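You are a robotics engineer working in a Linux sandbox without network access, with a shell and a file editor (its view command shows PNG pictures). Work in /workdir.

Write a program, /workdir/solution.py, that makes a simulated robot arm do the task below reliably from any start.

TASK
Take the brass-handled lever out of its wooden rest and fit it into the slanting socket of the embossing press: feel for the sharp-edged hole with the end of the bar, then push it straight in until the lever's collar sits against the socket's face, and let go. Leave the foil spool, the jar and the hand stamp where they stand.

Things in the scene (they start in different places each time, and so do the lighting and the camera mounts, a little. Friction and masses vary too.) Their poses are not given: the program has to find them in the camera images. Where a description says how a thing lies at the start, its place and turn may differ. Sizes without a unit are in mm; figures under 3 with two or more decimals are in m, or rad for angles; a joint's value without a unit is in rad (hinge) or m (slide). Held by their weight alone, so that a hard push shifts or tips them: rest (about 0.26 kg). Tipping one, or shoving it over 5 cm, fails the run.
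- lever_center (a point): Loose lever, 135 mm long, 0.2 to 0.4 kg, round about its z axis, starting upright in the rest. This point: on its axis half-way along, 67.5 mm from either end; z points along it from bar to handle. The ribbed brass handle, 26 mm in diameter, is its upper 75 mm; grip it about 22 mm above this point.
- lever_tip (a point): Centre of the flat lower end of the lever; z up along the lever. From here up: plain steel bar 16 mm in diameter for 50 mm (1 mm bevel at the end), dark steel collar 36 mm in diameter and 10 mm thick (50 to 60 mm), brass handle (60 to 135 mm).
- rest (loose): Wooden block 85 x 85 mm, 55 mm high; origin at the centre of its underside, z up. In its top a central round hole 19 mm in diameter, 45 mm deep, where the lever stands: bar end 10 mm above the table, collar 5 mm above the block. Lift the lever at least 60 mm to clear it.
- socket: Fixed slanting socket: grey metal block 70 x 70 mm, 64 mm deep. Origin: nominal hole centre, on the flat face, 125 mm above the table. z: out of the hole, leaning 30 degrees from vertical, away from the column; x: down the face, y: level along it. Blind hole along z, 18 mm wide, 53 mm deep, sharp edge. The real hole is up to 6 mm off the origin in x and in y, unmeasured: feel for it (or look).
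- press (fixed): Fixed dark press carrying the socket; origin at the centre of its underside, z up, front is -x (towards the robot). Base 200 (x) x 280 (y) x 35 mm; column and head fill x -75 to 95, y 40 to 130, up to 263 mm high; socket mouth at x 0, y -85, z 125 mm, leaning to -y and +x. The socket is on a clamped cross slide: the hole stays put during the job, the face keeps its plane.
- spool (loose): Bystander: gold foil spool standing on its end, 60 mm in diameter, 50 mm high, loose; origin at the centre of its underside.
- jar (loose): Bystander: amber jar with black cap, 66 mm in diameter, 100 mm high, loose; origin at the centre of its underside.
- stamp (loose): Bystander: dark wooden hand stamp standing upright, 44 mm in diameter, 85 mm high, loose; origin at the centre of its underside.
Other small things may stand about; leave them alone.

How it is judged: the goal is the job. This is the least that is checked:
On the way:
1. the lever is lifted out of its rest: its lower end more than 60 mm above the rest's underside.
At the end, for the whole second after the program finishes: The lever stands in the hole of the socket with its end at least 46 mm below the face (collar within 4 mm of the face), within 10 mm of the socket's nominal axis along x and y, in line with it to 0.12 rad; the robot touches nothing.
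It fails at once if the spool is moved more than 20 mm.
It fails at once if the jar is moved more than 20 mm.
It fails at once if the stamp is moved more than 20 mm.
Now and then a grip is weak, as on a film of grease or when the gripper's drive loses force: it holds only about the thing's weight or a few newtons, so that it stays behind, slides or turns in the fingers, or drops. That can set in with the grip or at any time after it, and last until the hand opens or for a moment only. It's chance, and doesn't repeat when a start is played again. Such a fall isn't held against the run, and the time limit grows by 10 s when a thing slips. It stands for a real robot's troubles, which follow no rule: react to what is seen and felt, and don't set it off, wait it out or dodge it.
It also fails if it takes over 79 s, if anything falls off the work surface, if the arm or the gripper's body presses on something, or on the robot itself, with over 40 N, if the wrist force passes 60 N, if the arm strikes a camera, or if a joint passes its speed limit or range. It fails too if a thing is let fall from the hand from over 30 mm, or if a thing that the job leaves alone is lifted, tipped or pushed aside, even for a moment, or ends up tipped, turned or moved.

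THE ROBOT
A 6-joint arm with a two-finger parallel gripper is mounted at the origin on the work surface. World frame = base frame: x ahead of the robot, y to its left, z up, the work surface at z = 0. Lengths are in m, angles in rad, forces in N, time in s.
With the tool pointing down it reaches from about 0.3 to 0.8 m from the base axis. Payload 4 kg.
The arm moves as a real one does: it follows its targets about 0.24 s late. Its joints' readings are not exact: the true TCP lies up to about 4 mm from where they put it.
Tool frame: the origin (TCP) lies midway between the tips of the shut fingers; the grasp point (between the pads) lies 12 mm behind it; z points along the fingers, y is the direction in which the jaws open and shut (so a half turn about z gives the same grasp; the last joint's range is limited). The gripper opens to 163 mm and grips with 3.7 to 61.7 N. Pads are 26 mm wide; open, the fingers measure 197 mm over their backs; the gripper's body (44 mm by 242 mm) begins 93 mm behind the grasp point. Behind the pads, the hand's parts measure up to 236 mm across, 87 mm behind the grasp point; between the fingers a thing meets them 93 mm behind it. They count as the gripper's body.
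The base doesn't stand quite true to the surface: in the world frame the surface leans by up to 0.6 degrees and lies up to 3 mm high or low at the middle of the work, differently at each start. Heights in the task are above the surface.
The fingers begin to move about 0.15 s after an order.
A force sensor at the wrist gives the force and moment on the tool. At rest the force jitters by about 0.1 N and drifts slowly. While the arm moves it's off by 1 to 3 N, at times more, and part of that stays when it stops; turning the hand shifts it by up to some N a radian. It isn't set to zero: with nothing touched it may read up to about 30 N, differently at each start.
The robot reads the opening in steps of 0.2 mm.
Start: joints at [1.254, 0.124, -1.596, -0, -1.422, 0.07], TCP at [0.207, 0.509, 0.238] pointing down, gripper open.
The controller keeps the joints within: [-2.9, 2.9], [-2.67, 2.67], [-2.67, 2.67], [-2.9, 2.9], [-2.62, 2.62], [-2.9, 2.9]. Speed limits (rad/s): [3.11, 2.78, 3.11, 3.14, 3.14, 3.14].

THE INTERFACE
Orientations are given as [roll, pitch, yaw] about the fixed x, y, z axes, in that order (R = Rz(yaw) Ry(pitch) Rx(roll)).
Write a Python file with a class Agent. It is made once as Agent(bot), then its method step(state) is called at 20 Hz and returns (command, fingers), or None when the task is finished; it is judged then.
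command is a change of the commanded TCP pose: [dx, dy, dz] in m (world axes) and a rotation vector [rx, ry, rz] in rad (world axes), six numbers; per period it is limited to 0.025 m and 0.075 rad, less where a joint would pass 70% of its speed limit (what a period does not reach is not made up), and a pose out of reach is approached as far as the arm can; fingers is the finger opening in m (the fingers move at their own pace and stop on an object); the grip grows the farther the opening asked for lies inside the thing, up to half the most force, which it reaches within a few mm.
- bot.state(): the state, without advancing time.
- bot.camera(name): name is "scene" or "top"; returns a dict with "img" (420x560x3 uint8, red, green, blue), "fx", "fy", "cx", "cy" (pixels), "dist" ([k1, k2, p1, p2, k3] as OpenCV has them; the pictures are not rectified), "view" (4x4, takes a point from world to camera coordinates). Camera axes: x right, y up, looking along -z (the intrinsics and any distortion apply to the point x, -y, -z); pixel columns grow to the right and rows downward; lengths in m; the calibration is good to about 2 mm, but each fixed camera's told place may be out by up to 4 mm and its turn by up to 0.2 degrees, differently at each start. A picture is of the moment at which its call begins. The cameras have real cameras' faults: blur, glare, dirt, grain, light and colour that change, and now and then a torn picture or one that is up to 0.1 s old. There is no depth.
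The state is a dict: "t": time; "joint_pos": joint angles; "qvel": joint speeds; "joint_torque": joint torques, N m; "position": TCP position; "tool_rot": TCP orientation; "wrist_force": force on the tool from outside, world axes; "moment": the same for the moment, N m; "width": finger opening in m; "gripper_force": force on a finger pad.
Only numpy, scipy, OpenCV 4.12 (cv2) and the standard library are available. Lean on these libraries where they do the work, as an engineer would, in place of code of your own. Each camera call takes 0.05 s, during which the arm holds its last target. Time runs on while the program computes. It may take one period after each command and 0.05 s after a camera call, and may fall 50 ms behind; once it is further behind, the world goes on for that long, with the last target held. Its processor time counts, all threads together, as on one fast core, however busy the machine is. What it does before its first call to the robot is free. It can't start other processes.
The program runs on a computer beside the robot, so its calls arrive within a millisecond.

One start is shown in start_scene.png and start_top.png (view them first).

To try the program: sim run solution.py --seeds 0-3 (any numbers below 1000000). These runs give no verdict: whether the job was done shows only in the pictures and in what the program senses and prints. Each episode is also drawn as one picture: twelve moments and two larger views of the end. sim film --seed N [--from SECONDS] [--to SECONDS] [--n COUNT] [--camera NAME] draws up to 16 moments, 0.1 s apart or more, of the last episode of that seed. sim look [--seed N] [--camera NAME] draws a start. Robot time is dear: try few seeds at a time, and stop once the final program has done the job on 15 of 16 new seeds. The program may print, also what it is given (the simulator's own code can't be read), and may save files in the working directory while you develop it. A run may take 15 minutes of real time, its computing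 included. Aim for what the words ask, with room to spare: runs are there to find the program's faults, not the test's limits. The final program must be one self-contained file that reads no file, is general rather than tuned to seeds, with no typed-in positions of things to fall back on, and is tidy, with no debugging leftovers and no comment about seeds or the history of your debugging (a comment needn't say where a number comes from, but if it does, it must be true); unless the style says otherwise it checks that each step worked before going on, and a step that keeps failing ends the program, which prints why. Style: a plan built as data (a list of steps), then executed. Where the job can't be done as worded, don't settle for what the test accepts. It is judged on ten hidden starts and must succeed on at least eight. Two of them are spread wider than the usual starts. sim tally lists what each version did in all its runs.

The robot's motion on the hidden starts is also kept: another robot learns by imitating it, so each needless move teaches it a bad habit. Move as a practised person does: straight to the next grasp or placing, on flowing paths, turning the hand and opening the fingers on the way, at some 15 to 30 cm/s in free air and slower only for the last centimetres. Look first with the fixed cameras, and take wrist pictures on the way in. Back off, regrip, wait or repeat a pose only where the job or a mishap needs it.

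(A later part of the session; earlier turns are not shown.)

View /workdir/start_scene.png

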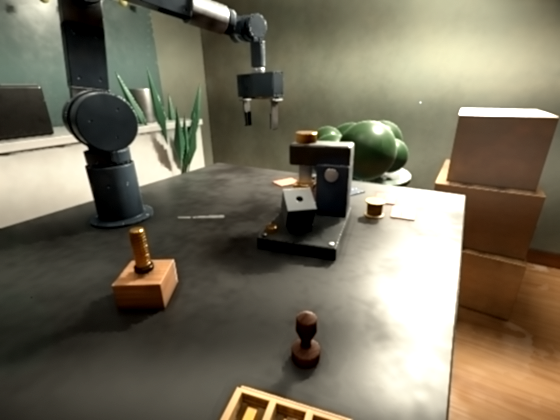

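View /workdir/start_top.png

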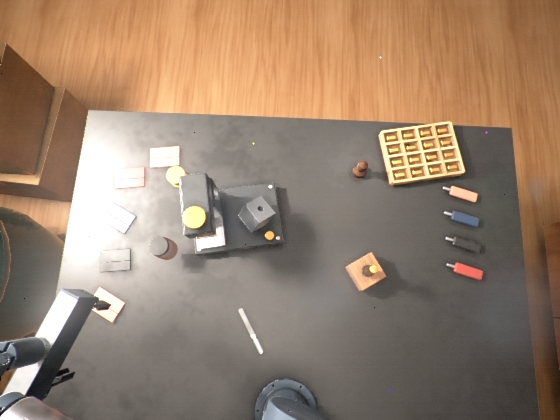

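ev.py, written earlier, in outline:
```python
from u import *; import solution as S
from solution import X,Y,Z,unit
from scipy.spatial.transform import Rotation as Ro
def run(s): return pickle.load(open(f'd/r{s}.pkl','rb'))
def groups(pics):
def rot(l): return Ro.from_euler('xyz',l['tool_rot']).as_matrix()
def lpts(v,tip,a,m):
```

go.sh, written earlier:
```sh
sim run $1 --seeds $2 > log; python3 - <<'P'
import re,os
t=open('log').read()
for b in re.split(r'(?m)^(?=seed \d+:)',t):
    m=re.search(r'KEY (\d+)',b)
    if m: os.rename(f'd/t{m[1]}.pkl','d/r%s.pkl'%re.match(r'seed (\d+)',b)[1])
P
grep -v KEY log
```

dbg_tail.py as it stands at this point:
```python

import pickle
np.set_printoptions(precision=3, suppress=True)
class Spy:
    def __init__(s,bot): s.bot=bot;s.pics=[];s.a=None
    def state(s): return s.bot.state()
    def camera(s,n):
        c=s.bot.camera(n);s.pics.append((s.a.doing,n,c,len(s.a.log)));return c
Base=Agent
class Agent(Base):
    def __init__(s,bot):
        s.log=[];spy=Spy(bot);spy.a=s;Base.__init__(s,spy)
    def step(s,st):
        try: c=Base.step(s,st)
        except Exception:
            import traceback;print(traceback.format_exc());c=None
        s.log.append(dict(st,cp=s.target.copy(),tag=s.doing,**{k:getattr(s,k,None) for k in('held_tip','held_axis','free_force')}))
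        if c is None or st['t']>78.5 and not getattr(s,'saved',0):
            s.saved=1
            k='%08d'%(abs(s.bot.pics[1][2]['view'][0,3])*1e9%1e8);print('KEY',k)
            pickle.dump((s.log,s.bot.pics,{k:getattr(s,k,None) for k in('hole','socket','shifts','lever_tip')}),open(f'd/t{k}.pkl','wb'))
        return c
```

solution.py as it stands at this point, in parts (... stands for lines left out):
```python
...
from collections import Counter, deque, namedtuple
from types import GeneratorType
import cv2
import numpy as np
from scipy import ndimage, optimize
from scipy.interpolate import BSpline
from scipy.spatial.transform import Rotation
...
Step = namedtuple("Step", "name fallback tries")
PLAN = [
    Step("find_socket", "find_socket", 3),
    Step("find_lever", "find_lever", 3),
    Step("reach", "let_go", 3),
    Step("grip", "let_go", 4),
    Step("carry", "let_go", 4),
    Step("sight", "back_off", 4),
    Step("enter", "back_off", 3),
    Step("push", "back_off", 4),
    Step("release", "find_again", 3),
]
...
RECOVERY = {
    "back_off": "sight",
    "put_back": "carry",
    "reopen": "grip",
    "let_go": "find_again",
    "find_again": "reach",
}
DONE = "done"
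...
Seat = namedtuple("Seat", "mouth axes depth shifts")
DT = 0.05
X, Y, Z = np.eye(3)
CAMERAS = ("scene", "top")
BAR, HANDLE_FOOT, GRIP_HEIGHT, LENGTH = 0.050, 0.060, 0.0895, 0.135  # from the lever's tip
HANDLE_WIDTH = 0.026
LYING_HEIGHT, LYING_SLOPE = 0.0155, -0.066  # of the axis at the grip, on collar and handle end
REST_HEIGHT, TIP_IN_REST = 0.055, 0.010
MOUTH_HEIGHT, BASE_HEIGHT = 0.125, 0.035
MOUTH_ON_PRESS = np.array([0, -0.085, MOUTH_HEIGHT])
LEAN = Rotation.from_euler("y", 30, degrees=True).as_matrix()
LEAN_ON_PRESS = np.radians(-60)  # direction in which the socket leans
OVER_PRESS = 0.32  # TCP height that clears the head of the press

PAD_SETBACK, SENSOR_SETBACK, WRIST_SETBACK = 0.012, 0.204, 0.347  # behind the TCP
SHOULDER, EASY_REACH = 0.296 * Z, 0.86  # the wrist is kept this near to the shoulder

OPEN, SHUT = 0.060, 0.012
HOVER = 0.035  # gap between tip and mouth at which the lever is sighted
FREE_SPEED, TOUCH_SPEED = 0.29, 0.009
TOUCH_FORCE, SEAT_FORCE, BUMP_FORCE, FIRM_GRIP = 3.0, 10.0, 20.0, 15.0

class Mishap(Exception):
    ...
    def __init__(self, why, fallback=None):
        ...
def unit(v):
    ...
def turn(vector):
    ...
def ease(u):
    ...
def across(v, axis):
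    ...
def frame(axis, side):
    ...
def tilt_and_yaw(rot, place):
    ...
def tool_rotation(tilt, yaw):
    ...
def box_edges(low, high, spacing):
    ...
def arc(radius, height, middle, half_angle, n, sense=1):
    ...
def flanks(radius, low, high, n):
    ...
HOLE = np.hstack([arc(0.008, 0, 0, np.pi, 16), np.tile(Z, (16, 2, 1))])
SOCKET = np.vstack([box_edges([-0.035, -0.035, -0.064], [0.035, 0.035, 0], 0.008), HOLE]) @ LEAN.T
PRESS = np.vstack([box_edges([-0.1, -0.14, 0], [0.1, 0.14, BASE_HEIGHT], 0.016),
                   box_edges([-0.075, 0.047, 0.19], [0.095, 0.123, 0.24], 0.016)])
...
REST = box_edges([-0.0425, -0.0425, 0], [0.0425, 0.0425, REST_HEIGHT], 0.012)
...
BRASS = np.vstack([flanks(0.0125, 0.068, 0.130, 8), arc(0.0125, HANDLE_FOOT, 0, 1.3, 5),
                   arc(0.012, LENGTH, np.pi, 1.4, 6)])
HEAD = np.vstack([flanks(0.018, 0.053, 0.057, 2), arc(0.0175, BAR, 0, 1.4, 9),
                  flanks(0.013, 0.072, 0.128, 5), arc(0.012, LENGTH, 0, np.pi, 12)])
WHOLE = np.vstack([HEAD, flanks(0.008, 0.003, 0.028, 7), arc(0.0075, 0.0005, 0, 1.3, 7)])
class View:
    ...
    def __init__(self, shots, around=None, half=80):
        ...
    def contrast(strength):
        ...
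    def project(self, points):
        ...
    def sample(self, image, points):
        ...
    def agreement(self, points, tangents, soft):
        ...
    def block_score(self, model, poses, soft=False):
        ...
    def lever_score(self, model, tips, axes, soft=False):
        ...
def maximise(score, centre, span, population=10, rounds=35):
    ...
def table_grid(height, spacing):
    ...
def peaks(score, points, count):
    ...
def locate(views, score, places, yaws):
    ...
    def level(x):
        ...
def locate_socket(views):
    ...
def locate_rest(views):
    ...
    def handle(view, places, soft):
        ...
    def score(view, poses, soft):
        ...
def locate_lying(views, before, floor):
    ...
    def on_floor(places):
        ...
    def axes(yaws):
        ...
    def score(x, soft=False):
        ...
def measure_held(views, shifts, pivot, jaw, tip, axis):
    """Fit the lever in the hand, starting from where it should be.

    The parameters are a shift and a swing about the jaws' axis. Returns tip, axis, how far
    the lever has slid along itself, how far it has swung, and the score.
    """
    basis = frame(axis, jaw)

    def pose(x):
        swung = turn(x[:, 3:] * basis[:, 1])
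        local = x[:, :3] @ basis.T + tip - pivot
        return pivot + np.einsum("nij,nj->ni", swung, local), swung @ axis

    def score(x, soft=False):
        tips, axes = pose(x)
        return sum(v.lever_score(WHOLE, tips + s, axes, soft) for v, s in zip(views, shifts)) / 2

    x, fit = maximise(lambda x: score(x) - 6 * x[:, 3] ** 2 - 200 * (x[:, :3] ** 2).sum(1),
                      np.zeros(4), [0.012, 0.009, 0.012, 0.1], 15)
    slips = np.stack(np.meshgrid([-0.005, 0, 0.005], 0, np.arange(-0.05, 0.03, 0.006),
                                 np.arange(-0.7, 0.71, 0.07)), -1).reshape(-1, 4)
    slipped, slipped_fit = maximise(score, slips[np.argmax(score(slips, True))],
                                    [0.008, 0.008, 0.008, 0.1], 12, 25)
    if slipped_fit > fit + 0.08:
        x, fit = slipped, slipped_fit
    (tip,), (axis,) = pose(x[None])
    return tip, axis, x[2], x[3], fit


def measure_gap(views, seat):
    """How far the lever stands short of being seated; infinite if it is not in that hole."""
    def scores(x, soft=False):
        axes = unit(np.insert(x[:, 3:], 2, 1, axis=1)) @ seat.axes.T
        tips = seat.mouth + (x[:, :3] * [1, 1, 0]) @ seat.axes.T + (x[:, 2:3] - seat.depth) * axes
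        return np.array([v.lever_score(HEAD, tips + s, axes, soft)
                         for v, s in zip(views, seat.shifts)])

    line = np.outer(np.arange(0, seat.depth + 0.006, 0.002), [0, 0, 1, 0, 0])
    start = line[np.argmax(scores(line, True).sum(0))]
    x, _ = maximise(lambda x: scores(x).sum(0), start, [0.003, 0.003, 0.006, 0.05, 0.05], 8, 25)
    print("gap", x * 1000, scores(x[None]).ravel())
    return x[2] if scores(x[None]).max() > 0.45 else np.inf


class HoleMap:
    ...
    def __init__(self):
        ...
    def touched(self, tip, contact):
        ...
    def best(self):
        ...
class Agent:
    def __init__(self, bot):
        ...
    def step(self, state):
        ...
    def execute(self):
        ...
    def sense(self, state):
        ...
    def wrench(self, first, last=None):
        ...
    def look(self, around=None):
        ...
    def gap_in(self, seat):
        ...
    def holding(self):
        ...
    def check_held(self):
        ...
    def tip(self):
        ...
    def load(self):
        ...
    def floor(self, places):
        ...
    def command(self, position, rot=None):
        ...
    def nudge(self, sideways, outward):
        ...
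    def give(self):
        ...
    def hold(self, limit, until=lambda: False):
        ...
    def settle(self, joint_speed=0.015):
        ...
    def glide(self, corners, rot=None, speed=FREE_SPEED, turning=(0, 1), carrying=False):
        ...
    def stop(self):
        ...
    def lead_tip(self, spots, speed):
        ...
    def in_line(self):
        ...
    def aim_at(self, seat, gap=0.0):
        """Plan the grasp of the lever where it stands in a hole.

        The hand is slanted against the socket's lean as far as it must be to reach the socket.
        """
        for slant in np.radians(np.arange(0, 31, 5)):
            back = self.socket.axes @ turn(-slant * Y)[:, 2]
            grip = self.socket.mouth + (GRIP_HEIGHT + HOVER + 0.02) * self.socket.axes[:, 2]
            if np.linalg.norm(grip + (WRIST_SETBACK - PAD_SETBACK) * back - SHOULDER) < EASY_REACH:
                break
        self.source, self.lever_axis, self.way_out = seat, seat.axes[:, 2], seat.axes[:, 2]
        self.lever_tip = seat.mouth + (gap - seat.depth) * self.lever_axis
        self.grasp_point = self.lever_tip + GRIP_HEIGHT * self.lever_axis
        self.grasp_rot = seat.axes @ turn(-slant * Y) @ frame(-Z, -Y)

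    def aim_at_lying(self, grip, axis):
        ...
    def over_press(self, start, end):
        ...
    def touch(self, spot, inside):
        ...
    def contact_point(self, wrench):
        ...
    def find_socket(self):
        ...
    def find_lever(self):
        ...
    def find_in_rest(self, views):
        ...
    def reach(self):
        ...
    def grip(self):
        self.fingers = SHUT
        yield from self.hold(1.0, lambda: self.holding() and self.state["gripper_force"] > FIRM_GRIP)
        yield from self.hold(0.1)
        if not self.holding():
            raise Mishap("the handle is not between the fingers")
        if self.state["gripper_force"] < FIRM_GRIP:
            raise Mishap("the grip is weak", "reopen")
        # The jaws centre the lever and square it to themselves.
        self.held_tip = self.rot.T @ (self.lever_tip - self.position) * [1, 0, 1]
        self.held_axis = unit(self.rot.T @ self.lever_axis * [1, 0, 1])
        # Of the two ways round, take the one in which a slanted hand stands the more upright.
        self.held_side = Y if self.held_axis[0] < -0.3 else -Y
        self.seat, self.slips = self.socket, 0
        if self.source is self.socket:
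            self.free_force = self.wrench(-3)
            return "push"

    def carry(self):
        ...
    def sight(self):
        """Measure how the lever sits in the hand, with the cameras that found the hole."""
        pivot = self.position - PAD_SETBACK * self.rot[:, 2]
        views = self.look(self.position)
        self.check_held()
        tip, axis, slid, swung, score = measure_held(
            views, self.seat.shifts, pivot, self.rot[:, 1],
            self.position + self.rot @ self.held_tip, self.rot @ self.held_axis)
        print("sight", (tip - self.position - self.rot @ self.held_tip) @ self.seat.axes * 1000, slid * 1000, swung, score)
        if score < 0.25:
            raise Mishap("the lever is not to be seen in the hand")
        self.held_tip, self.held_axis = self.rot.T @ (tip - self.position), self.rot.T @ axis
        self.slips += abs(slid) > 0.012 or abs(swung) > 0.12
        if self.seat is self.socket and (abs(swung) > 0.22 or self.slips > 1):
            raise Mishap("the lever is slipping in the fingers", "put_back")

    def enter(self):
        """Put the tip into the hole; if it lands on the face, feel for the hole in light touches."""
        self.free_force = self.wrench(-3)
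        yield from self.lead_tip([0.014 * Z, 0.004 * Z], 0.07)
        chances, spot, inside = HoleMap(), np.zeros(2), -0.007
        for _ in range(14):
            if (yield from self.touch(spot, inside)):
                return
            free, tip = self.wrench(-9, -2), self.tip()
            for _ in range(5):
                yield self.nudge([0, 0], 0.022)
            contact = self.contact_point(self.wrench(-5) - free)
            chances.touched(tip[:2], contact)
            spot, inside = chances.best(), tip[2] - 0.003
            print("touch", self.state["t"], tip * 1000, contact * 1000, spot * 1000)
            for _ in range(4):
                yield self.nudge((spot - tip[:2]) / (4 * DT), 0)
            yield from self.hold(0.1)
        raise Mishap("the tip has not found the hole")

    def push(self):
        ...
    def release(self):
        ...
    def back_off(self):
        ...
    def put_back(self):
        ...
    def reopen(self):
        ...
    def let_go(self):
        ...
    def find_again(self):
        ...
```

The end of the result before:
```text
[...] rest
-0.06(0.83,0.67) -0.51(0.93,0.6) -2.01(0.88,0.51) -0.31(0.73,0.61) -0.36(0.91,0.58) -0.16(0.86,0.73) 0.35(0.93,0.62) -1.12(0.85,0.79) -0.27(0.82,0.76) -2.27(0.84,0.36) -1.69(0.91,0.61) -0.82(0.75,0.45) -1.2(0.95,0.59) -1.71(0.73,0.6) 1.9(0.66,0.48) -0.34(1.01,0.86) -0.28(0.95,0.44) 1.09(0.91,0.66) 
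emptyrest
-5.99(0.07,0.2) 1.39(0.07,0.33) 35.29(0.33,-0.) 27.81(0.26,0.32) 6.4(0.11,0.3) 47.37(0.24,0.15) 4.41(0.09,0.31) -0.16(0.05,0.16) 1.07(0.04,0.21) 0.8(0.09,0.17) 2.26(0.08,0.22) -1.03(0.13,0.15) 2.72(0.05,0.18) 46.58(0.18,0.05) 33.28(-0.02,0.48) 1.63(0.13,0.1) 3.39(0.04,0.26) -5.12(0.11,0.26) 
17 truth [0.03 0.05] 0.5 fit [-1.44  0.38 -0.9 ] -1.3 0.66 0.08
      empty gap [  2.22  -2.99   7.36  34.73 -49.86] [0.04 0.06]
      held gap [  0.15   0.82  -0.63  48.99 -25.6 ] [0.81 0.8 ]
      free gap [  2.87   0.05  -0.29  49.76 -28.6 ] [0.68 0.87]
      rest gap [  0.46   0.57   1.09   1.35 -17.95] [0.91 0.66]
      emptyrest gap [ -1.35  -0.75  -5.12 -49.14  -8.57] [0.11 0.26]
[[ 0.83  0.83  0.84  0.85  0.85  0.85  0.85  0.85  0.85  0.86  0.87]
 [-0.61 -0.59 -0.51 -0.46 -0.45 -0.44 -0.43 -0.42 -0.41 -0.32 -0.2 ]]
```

```bash
cd /workdir; sed -i 's/- 6 \* x\[:, 3\] \*\* 2 - 200 \*/- 18 * x[:, 3] ** 2 - 50 */; s/0.296 \* Z, 0.86 /0.296 * Z, 0.85 /; s/max() > 0.45 else/max() > 0.5 else/' solution.py; sed -i "s/for k in('hole','socket','shifts','lever_tip')})/for k in('lever_tip',)}|dict(hole=s.socket.mouth,socket=s.socket.axes,shifts=s.socket.shifts,rest=tuple(s.rest)))/" dbg_tail.py; mkdir -p d1; cp d/r*.pkl d1/
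cat > g2.sh <<'E'
bash go.sh $1 $2 | grep -v -e drawn -e printed -e ' socket \[' -e ' rest \[' | sed 's/(forces.*limit)//'
E
bash g2.sh dbg.py 8-9;  bash g2.sh dbg.py 18-27
```

```text
seed 8: ran (11.69 s, 0.59 s of it while the program computed)
  peaks : {'wrist_N': 4.15, 'joint_speed': 0.24}
    sight [ 2.108  0.387 -0.439] -0.44800808749397586 0.0036065433777215717 0.7021034905205739
    Traceback (most recent call last):
      File "/workdir/dbg.py", line 792, in step
        try: c=Base.step(s,st)
               ~~~~~~~~~^^^^^^
      File "/workdir/dbg.py", line 414, in step
        return next(self.commands, None)
      File "/workdir/dbg.py", line 426, in execute
        outcome = yield from outcome
                  ^^^^^^^^^^^^^^^^^^
      File "/workdir/dbg.py", line 695, in enter
        if (yield from self.touch(spot, inside)):
            ^^^^^^^^^^^^^^^^^^^^^^^^^^^^^^^^^^^
      File "/workdir/dbg.py", line 588, in touch
        tip, load = self.tip(), self.load()
                                ~~~~~~~~~^^
      File "/workdir/dbg.py", line 471, in load
        return (self.force - self.free_force) @ self.seat.axes
                ~~~~~~~~~~~^~~~~~~~~~~~~~~~~
    ValueError: operands could not be broadcast together with shapes (3,) (6,) 
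    
seed 9: ran (10.74 s, 0.69 s of it while the program computed)
  peaks : {'wrist_N': 4.41, 'joint_speed': 0.43}
    sight [-1.905  2.066  2.22 ] 2.212880348803628 -0.011637882573044668 0.3681348215681879
    Traceback (most recent call last):
      File "/workdir/dbg.py", line 792, in step
        try: c=Base.step(s,st)
               ~~~~~~~~~^^^^^^
      File "/workdir/dbg.py", line 414, in step
        return next(self.commands, None)
      File "/workdir/dbg.py", line 426, in execute
        outcome = yield from outcome
                  ^^^^^^^^^^^^^^^^^^
      File "/workdir/dbg.py", line 695, in enter
        if (yield from self.touch(spot, inside)):
            ^^^^^^^^^^^^^^^^^^^^^^^^^^^^^^^^^^^
      File "/workdir/dbg.py", line 588, in touch
        tip, load = self.tip(), self.load()
                                ~~~~~~~~~^^
      File "/workdir/dbg.py", line 471, in load
        return (self.force - self.free_force) @ self.seat.axes
                ~~~~~~~~~~~^~~~~~~~~~~~~~~~~
    ValueError: operands could not be broadcast together with shapes (3,) (6,) 
    
2 run
seed 18: ran (11.5 s, 0.7 s of it while the program computed)
  peaks : {'wrist_N': 4.5, 'joint_speed': 0.23}
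    sight [ 3.392  1.503 -2.417] -2.4480812896801614 0.01118011774448091 0.5061621510798566
    Traceback (most recent call last):
      File "/workdir/dbg.py", line 792, in step
        try: c=Base.step(s,st)
               ~~~~~~~~~^^^^^^
      File "/workdir/dbg.py", line 414, in step
        return next(self.commands, None)
      File "/workdir/dbg.py", line 426, in execute
        outcome = yield from outcome
                  ^^^^^^^^^^^^^^^^^^
      File "/workdir/dbg.py", line 695, in enter
        if (yield from self.touch(spot, inside)):
            ^^^^^^^^^^^^^^^^^^^^^^^^^^^^^^^^^^^
      File "/workdir/dbg.py", line 588, in touch
        tip, load = self.tip(), self.load()
                                ~~~~~~~~~^^
      File "/workdir/dbg.py", line 471, in load
        return (self.force - self.free_force) @ self.seat.axes
                ~~~~~~~~~~~^~~~~~~~~~~~~~~~~
    ValueError: operands could not be broadcast together with shapes (3,) (6,) 
    
seed 19: ran (11.81 s, 0.66 s of it while the program computed)
  peaks : {'wrist_N': 5.22, 'joint_speed': 0.24}
    sight [ 0.553 -2.296 -4.941] -4.940902836725607 0.007027330742110949 0.6772485655254761
    Traceback (most recent call last):
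      File "/workdir/dbg.py", line 792, in step
        try: c=Base.step(s,st)
               ~~~~~~~~~^^^^^^
      File "/workdir/dbg.py", line 414, in step
        return next(self.commands, None)
      File "/workdir/dbg.py", line 426, in execute
        outcome = yield from outcome
                  ^^^^^^^^^^^^^^^^^^
      File "/workdir/dbg.py", line 695, in enter
        if (yield from self.touch(spot, inside)):
            ^^^^^^^^^^^^^^^^^^^^^^^^^^^^^^^^^^^
      File "/workdir/dbg.py", line 588, in touch
        tip, load = self.tip(), self.load()
                                ~~~~~~~~~^^
      File "/workdir/dbg.py", line 471, in load
        return (self.force - self.free_force) @ self.seat.axes
                ~~~~~~~~~~~^~~~~~~~~~~~~~~~~
    ValueError: operands could not be broadcast together with shapes (3,) (6,) 
    
seed 20: ran (11.43 s, 0.68 s of it while the program computed)
  peaks : {'wrist_N': 6.09, 'joint_speed': 0.24}
    sight [-0.647 -0.926  1.72 ] 1.7323194191015618 0.010126558900755778 0.6408037024807351
    Traceback (most recent call last):
      File "/workdir/dbg.py", line 792, in step
        try: c=Base.step(s,st)
               ~~~~~~~~~^^^^^^
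      File "/workdir/dbg.py", line 414, in step
        return next(self.commands, None)
      File "/workdir/dbg.py", line 426, in execute
        outcome = yield from outcome
                  ^^^^^^^^^^^^^^^^^^
      File "/workdir/dbg.py", line 695, in enter
        if (yield from self.touch(spot, inside)):
            ^^^^^^^^^^^^^^^^^^^^^^^^^^^^^^^^^^^
      File "/workdir/dbg.py", line 588, in touch
        tip, load = self.tip(), self.load()
                                ~~~~~~~~~^^
      File "/workdir/dbg.py", line 471, in load
        return (self.force - self.free_force) @ self.seat.axes
                ~~~~~~~~~~~^~~~~~~~~~~~~~~~~
    ValueError: operands could not be broadcast together with shapes (3,) (6,) 
    
seed 21: ran (11.12 s, 0.72 s of it while the program computed)
  peaks : {'wrist_N': 4.62, 'joint_speed': 0.23}
    sight [-0.483 -0.41   0.579] 0.6117347128638366 0.0168049533119641 0.6923994369501226
    Traceback (most recent call last):
      File "/workdir/dbg.py", line 792, in step
        try: c=Base.step(s,st)
               ~~~~~~~~~^^^^^^
      File "/workdir/dbg.py", line 414, in step
        return next(self.commands, None)
      File "/workdir/dbg.py", line 426, in execute
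        outcome = yield from outcome
                  ^^^^^^^^^^^^^^^^^^
      File "/workdir/dbg.py", line 695, in enter
        if (yield from self.touch(spot, inside)):
            ^^^^^^^^^^^^^^^^^^^^^^^^^^^^^^^^^^^
      File "/workdir/dbg.py", line 588, in touch
        tip, load = self.tip(), self.load()
                                ~~~~~~~~~^^
      File "/workdir/dbg.py", line 471, in load
        return (self.force - self.free_force) @ self.seat.axes
                ~~~~~~~~~~~^~~~~~~~~~~~~~~~~
    ValueError: operands could not be broadcast together with shapes (3,) (6,) 
    
seed 22: ran (11.58 s, 0.58 s of it while the program computed)
  peaks : {'wrist_N': 4.47, 'joint_speed': 0.28}
    sight [ 1.633 -0.411 -2.518] -2.516238758246724 -0.003247152066406356 0.5542219750658225
    Traceback (most recent call last):
      File "/workdir/dbg.py", line 792, in step
        try: c=Base.step(s,st)
               ~~~~~~~~~^^^^^^
      File "/workdir/dbg.py", line 414, in step
        return next(self.commands, None)
      File "/workdir/dbg.py", line 426, in execute
        outcome = yield from outcome
                  ^^^^^^^^^^^^^^^^^^
      File "/workdir/dbg.py", line 695, in enter
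        if (yield from self.touch(spot, inside)):
            ^^^^^^^^^^^^^^^^^^^^^^^^^^^^^^^^^^^
      File "/workdir/dbg.py", line 588, in touch
        tip, load = self.tip(), self.load()
                                ~~~~~~~~~^^
      File "/workdir/dbg.py", line 471, in load
        return (self.force - self.free_force) @ self.seat.axes
                ~~~~~~~~~~~^~~~~~~~~~~~~~~~~
    ValueError: operands could not be broadcast together with shapes (3,) (6,) 
    
seed 23: ran (10.97 s, 0.68 s of it while the program computed)
  peaks : {'wrist_N': 6.22, 'joint_speed': 0.24}
    sight [ 0.321 -1.206  3.077] 3.0781667231146095 0.003601844000085075 0.660785481074783
    Traceback (most recent call last):
      File "/workdir/dbg.py", line 792, in step
        try: c=Base.step(s,st)
               ~~~~~~~~~^^^^^^
      File "/workdir/dbg.py", line 414, in step
        return next(self.commands, None)
      File "/workdir/dbg.py", line 426, in execute
        outcome = yield from outcome
                  ^^^^^^^^^^^^^^^^^^
      File "/workdir/dbg.py", line 695, in enter
        if (yield from self.touch(spot, inside)):
            ^^^^^^^^^^^^^^^^^^^^^^^^^^^^^^^^^^^
      File "/workdir/dbg.py", line 588, in touch
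        tip, load = self.tip(), self.load()
                                ~~~~~~~~~^^
      File "/workdir/dbg.py", line 471, in load
        return (self.force - self.free_force) @ self.seat.axes
                ~~~~~~~~~~~^~~~~~~~~~~~~~~~~
    ValueError: operands could not be broadcast together with shapes (3,) (6,) 
    
seed 24: ran (11.6 s, 0.6 s of it while the program computed)
  peaks : {'wrist_N': 3.58, 'joint_speed': 0.24}
    sight [ 1.525 -0.541 -6.512] -6.516800447321587 0.0034223553551112618 0.7081441265211658
    Traceback (most recent call last):
      File "/workdir/dbg.py", line 792, in step
        try: c=Base.step(s,st)
               ~~~~~~~~~^^^^^^
      File "/workdir/dbg.py", line 414, in step
        return next(self.commands, None)
      File "/workdir/dbg.py", line 426, in execute
        outcome = yield from outcome
                  ^^^^^^^^^^^^^^^^^^
      File "/workdir/dbg.py", line 695, in enter
        if (yield from self.touch(spot, inside)):
            ^^^^^^^^^^^^^^^^^^^^^^^^^^^^^^^^^^^
      File "/workdir/dbg.py", line 588, in touch
        tip, load = self.tip(), self.load()
                                ~~~~~~~~~^^
      File "/workdir/dbg.py", line 471, in load
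        return (self.force - self.free_force) @ self.seat.axes
                ~~~~~~~~~~~^~~~~~~~~~~~~~~~~
    ValueError: operands could not be broadcast together with shapes (3,) (6,) 
    
seed 25: ran (10.63 s, 0.58 s of it while the program computed)
  peaks : {'wrist_N': 3.53, 'joint_speed': 0.26}
    sight [ 3.486 -2.684 -1.316] -1.3342278103968184 0.006259075606691278 0.7123024349801255
    Traceback (most recent call last):
      File "/workdir/dbg.py", line 792, in step
        try: c=Base.step(s,st)
               ~~~~~~~~~^^^^^^
      File "/workdir/dbg.py", line 414, in step
        return next(self.commands, None)
      File "/workdir/dbg.py", line 426, in execute
        outcome = yield from outcome
                  ^^^^^^^^^^^^^^^^^^
      File "/workdir/dbg.py", line 695, in enter
        if (yield from self.touch(spot, inside)):
            ^^^^^^^^^^^^^^^^^^^^^^^^^^^^^^^^^^^
      File "/workdir/dbg.py", line 588, in touch
        tip, load = self.tip(), self.load()
                                ~~~~~~~~~^^
      File "/workdir/dbg.py", line 471, in load
        return (self.force - self.free_force) @ self.seat.axes
                ~~~~~~~~~~~^~~~~~~~~~~~~~~~~
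    ValueError: operands could not be broadcast together with shapes (3,) (6,) 
    
seed 26: ran (10.55 s, 0.55 s of it while the program computed)
  peaks : {'wrist_N': 4.18, 'joint_speed': 0.26}
    sight [ 2.421 -0.345 -3.65 ] -3.622797446613232 -0.012132796230980314 0.7309379192556152
    Traceback (most recent call last):
      File "/workdir/dbg.py", line 792, in step
        try: c=Base.step(s,st)
               ~~~~~~~~~^^^^^^
      File "/workdir/dbg.py", line 414, in step
        return next(self.commands, None)
      File "/workdir/dbg.py", line 426, in execute
        outcome = yield from outcome
                  ^^^^^^^^^^^^^^^^^^
      File "/workdir/dbg.py", line 695, in enter
        if (yield from self.touch(spot, inside)):
            ^^^^^^^^^^^^^^^^^^^^^^^^^^^^^^^^^^^
      File "/workdir/dbg.py", line 588, in touch
        tip, load = self.tip(), self.load()
                                ~~~~~~~~~^^
      File "/workdir/dbg.py", line 471, in load
        return (self.force - self.free_force) @ self.seat.axes
                ~~~~~~~~~~~^~~~~~~~~~~~~~~~~
    ValueError: operands could not be broadcast together with shapes (3,) (6,) 
    
seed 27: ran (11.01 s, 0.56 s of it while the program computed)
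  peaks : {'wrist_N': 5.92, 'joint_speed': 0.43}
    sight [-2.117  0.611 -1.237] -1.2519955576743254 -0.008485407503975051 0.45362093278618354
    Traceback (most recent call last):
      File "/workdir/dbg.py", line 792, in step
        try: c=Base.step(s,st)
               ~~~~~~~~~^^^^^^
      File "/workdir/dbg.py", line 414, in step
        return next(self.commands, None)
      File "/workdir/dbg.py", line 426, in execute
        outcome = yield from outcome
                  ^^^^^^^^^^^^^^^^^^
      File "/workdir/dbg.py", line 695, in enter
        if (yield from self.touch(spot, inside)):
            ^^^^^^^^^^^^^^^^^^^^^^^^^^^^^^^^^^^
      File "/workdir/dbg.py", line 588, in touch
        tip, load = self.tip(), self.load()
                                ~~~~~~~~~^^
      File "/workdir/dbg.py", line 471, in load
        return (self.force - self.free_force) @ self.seat.axes
                ~~~~~~~~~~~^~~~~~~~~~~~~~~~~
    ValueError: operands could not be broadcast together with shapes (3,) (6,) 
    
10 run
```

```bash
cd /workdir; sed -i 's/self.free_force = self.wrench(-3)$/self.free_force = self.wrench(-3)[:3]/' solution.py; python3 -m pyflakes solution.py 2>&1 | head -3; cat > ev8.py <<'E'
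from ev import *
import sys
T=[]
for s in sys.argv[1:]:
    log,pics,I=run(s)
    q=np.array([l['joint_pos'] for l in log])
    tag,i,sh=[g for g in groups(pics) if g[0]=='sight'][0];l=log[min(i+1,len(log)-1)];R=rot(l);tip=log[i]['position']+R@l['held_tip'];a=R@l['held_axis']
    print(s,I['hole'],l['held_axis'],q[:,2].max())
    for x,h in zip(sh,I['shifts']):
        v=S.View(x);T.append(tile(v,I['hole']+.08*a+h,np.vstack([lpts(v,tip+h,a,S.WHOLE),S.HOLE[:,0]@I['socket'].T+I['hole']+h]),50,4))
cv2.imwrite('z.png',np.vstack([np.hstack(T[4*i:4*i+4]) for i in range(len(T)//4)]))
E
python3 ev8.py 9 27 22 18; bash g2.sh dbg.py 8
```

View /workdir/z.png

```text
9 [0.69 0.03 0.13] [ 0.27 -0.   -0.96] -0.6406558118721789
27 [ 0.7  -0.11  0.13] [ 0.35 -0.   -0.94] -0.6597971701668173
22 [0.68 0.   0.12] [ 0.18  0.   -0.98] -0.5750655163262492
18 [0.52 0.03 0.12] [-0.01 -0.   -1.  ] -1.1910100199270697
seed 8: ran (17.57 s, 0.57 s of it while the program computed)
  peaks : {'wrist_N': 15.43, 'joint_speed': 0.24}
    sight [ 2.238  0.359 -0.687] -0.6962412331163539 0.003317300580265359 0.7021482202681111
    touch 11.3667 [0.002 0.064 0.103] [ 11.201 -16.288] [-1.5  2. ]
    push 12.5167 [-1.439  1.824 -2.987]
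    pushed 14.3667 [ -1.451   2.008 -49.487] [-0.72  -3.133  8.226]
    gap [ -0.451   2.048  -2.373 -38.809  21.532] [0.63  0.783]
    gap [-0.013  0.954 -2.62  46.315  0.281] [0.837 0.888]
    The lever is seated in the socket.
1 run
```

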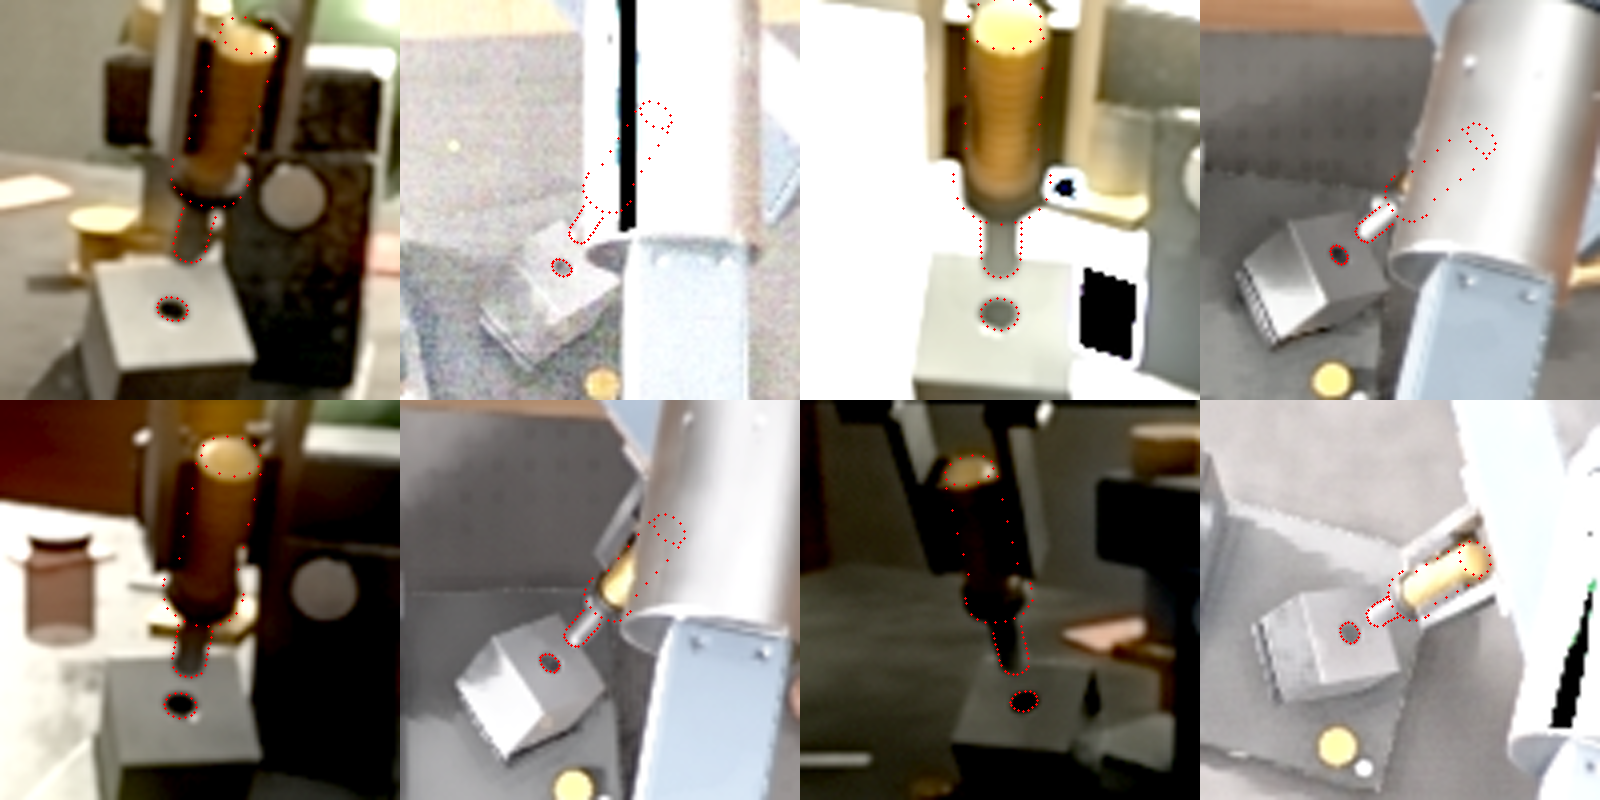

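```bash
cd /workdir; sed -i 's/0.296 \* Z, 0.85 /0.296 * Z, 0.86 /; s/np.arange(0, 31, 5)/np.arange(0, 31, 2)/; s/if score < 0.25:/if score < 0.2:/' solution.py; bash g2.sh dbg.py 9;  bash g2.sh dbg.py 27-35
```

```text
seed 9: ran (15.98 s, 0.63 s of it while the program computed)
  peaks : {'wrist_N': 9.45, 'joint_speed': 0.45}
    sight [2.791 1.645 0.891] 0.8645564171739446 0.007588428117111379 0.40434678630509224
    push 10.8833 [-0.047  0.075 -7.284]
    pushed 12.6833 [  1.899   0.652 -47.523] [ 2.159 -0.168  9.464]
    gap [ -0.1    -0.049  -1.257 -47.767  44.777] [0.779 0.359]
    gap [ 2.747 -0.262  1.079 49.917  2.069] [0.734 0.468]
    The lever is seated in the socket.
1 run
seed 27: ran (19.57 s, 0.67 s of it while the program computed)
  peaks : {'wrist_N': 10.75, 'joint_speed': 0.46}
    sight [-0.213  2.124 -1.933] -1.9306927677915944 -0.001030229259137916 0.6154813302420185
    touch 10.7167 [ 0.346 -0.001 -1.652] [ 8.674 11.043] [-1.5 -1.5]
    touch 11.8667 [-1.913 -2.176 -1.726] [ 0.597 -7.536] [-2.   0.5]
    touch 12.9667 [-1.028  0.391 -1.789] [ 13.157 -19.528] [-3.5  0.5]
    push 14.2667 [-3.994  0.703 -5.222]
    pushed 16.2667 [ -2.833   0.593 -50.639] [ 3.311 -3.164  9.368]
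    gap [ -1.192  -0.292  -3.776 -45.185  -4.446] [0.732 0.583]
    gap [ -0.288  -0.748  -5.988  48.01  -13.244] [0.855 0.704]
    The lever is seated in the socket.
seed 28: ran (16.97 s, 0.68 s of it while the program computed)
  peaks : {'wrist_N': 16.74, 'joint_speed': 0.23}
    sight [ 0.874 -0.386 -4.851] -4.843960960940623 0.016007941508995295 0.49898001993028124
    push 11.625 [ 0.001 -0.018 -7.182]
    pushed 13.725 [ -0.267   0.299 -52.37 ] [-2.431 -1.225  9.451]
    gap [ -1.607  -2.132  -2.896 -20.202   8.946] [0.441 0.742]
    gap [  0.752  -0.333  -3.227 -43.06  -40.871] [0.413 0.808]
    The lever is seated in the socket.
seed 29: ran (25.33 s, 0.68 s of it while the program computed)
  peaks : {'wrist_N': 20.87, 'joint_speed': 0.23}
    sight [1.165 0.18  0.889] 0.8898395471702232 0.007290831489120931 0.6401887307146035
    touch 10.7667 [-0.048  0.091  0.424] [-10.032   7.127] [ 2. -1.]
    touch 12.0167 [ 3.289 -0.514  0.758] [10.593 -0.673] [ 1. -2.]
    touch 13.0667 [ 0.886 -4.134  0.818] [ -1.216 -11.421] [ 1.  -1.5]
    touch 14.3167 [0.776 0.059 0.527] [-4.195 -6.293] [2. 2.]
    touch 15.5167 [1.98  1.847 0.689] [ 8.008 -2.287] [-0.5  2.5]
    touch 16.0667 [1.692 1.343 0.64 ] [-16.973   5.332] [ 1.5 -2. ]
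    touch 17.7167 [ 2.742 -2.734  0.886] [ 2.475 20.354] [ 0. -2.]
    touch 19.0167 [-0.959 -0.401  0.374] [  5.93  -10.836] [-1.   2.5]
    push 20.2667 [-0.741  3.252 -3.261]
    pushed 22.0667 [ -0.799   2.319 -49.08 ] [-0.074 -4.424 11.231]
    gap [-1.355  2.351  0.309 -0.034 14.449] [0.599 0.749]
    gap [ 0.673 -0.012 -0.063 12.565  8.944] [0.745 0.977]
    The lever is seated in the socket.
seed 30: ran (16.07 s, 0.68 s of it while the program computed)
  peaks : {'wrist_N': 13.42, 'joint_speed': 0.24}
    sight [ 3.819 -0.764 -1.142] -1.179330160779939 0.012839642615004499 0.6740650925591009
    push 11.2167 [-0.021 -0.006 -7.176]
    pushed 12.8167 [  0.203   0.177 -48.137] [-1.34  -1.274  8.138]
    gap [  0.422  -1.037  -1.244 -42.488  13.822] [0.903 0.893]
    gap [ 2.048 -1.602  0.296 -8.544  2.54 ] [0.912 0.863]
    The lever is seated in the socket.
seed 31: ran (20.62 s, 0.62 s of it while the program computed)
  peaks : {'wrist_N': 11.78, 'joint_speed': 0.33}
    sight [-4.005  0.988 -1.108] -1.1140055360866983 -0.004274843216947511 0.5689573189075973
    touch 11.6167 [ 0.149  0.007 -1.311] [ -1.557 -13.877] [0.  2.5]
    touch 12.7667 [ 0.387  2.556 -1.489] [16.006  0.283] [-2.   1.5]
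    touch 14.0167 [-2.753  1.462 -1.804] [ 4.663 -2.534] [-2.   3.5]
    push 15.3167 [-0.746  2.778 -4.961]
    pushed 17.3167 [ -1.697   3.378 -50.488] [-1.325 -3.432 10.558]
    gap [  0.345   2.445  -3.844 -44.46   41.592] [0.763 0.645]
    gap [ 1.968 -0.282  0.761 49.983  1.273] [0.748 0.73 ]
    The lever is seated in the socket.
seed 32: ran (16.82 s, 0.62 s of it while the program computed)
  peaks : {'wrist_N': 14.2, 'joint_speed': 0.24}
    sight [ 0.422 -1.429 -2.127] -2.1268750734367274 -0.003692721099155594 0.7088207155001033
    push 11.925 [ 0.187 -0.165 -7.324]
    pushed 13.625 [  0.383   0.343 -48.293] [-0.039 -2.306 13.307]
    gap [ -0.072   0.539   1.307  48.118 -13.668] [0.759 0.789]
    gap [  1.235  -0.248   2.082  46.42  -15.546] [0.916 0.878]
    The lever is seated in the socket.
seed 33: ran (16.79 s, 0.59 s of it while the program computed)
  peaks : {'wrist_N': 13.33, 'joint_speed': 0.24}
    sight [ 0.327 -1.005 -0.044] -0.03916862304571289 0.010750292304438159 0.6830121126711796
    push 11.7167 [-0.002 -0.009 -7.343]
    pushed 13.5167 [ -0.142   0.281 -49.233] [-2.599 -1.945 12.49 ]
    gap [  2.717   0.167  -5.224 -46.378 -22.3  ] [0.643 0.82 ]
    gap [ 2.301  0.263 -3.552 25.009 -5.534] [0.854 0.885]
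    The lever is seated in the socket.
seed 34: ran (17.23 s, 0.68 s of it while the program computed)
  peaks : {'wrist_N': 14.43, 'joint_speed': 0.23}
    sight [-0.769 -1.553 -0.4  ] -0.35196201760385826 0.01956864803823373 0.5826593556997768
    touch 10.7333 [ 0.303 -0.076 -0.236] [ 4.039 -0.529] [-2.   0.5]
    push 12.0833 [-2.381  0.612 -3.538]
    pushed 14.0333 [ -2.002   0.871 -49.86 ] [-2.062 -1.646 13.507]
    gap [ -1.513   1.141  -1.915  47.352 -39.531] [0.483 0.693]
    gap [ 2.205  0.948 -2.302 49.189 -2.25 ] [0.737 0.807]
    The lever is seated in the socket.
seed 35: ran (16.55 s, 0.6 s of it while the program computed)
  peaks : {'wrist_N': 13.71, 'joint_speed': 0.29}
    sight [-1.991  1.294 -1.668] -1.6649806715520623 -0.0002070839146923742 0.6304415995016944
    touch 10.2 [ 0.072  0.101 -0.814] [  3.893 -10.647] [-1.  2.]
    push 11.35 [-0.646  1.481 -3.941]
    pushed 13.3 [ -1.033   2.521 -50.413] [-0.333 -1.651  8.405]
    gap [  1.887   1.075  -3.736 -43.67   14.771] [0.763 0.8  ]
    gap [ 2.502 -0.655 -1.262 20.706 19.101] [0.834 0.909]
    The lever is seated in the socket.
9 run
```

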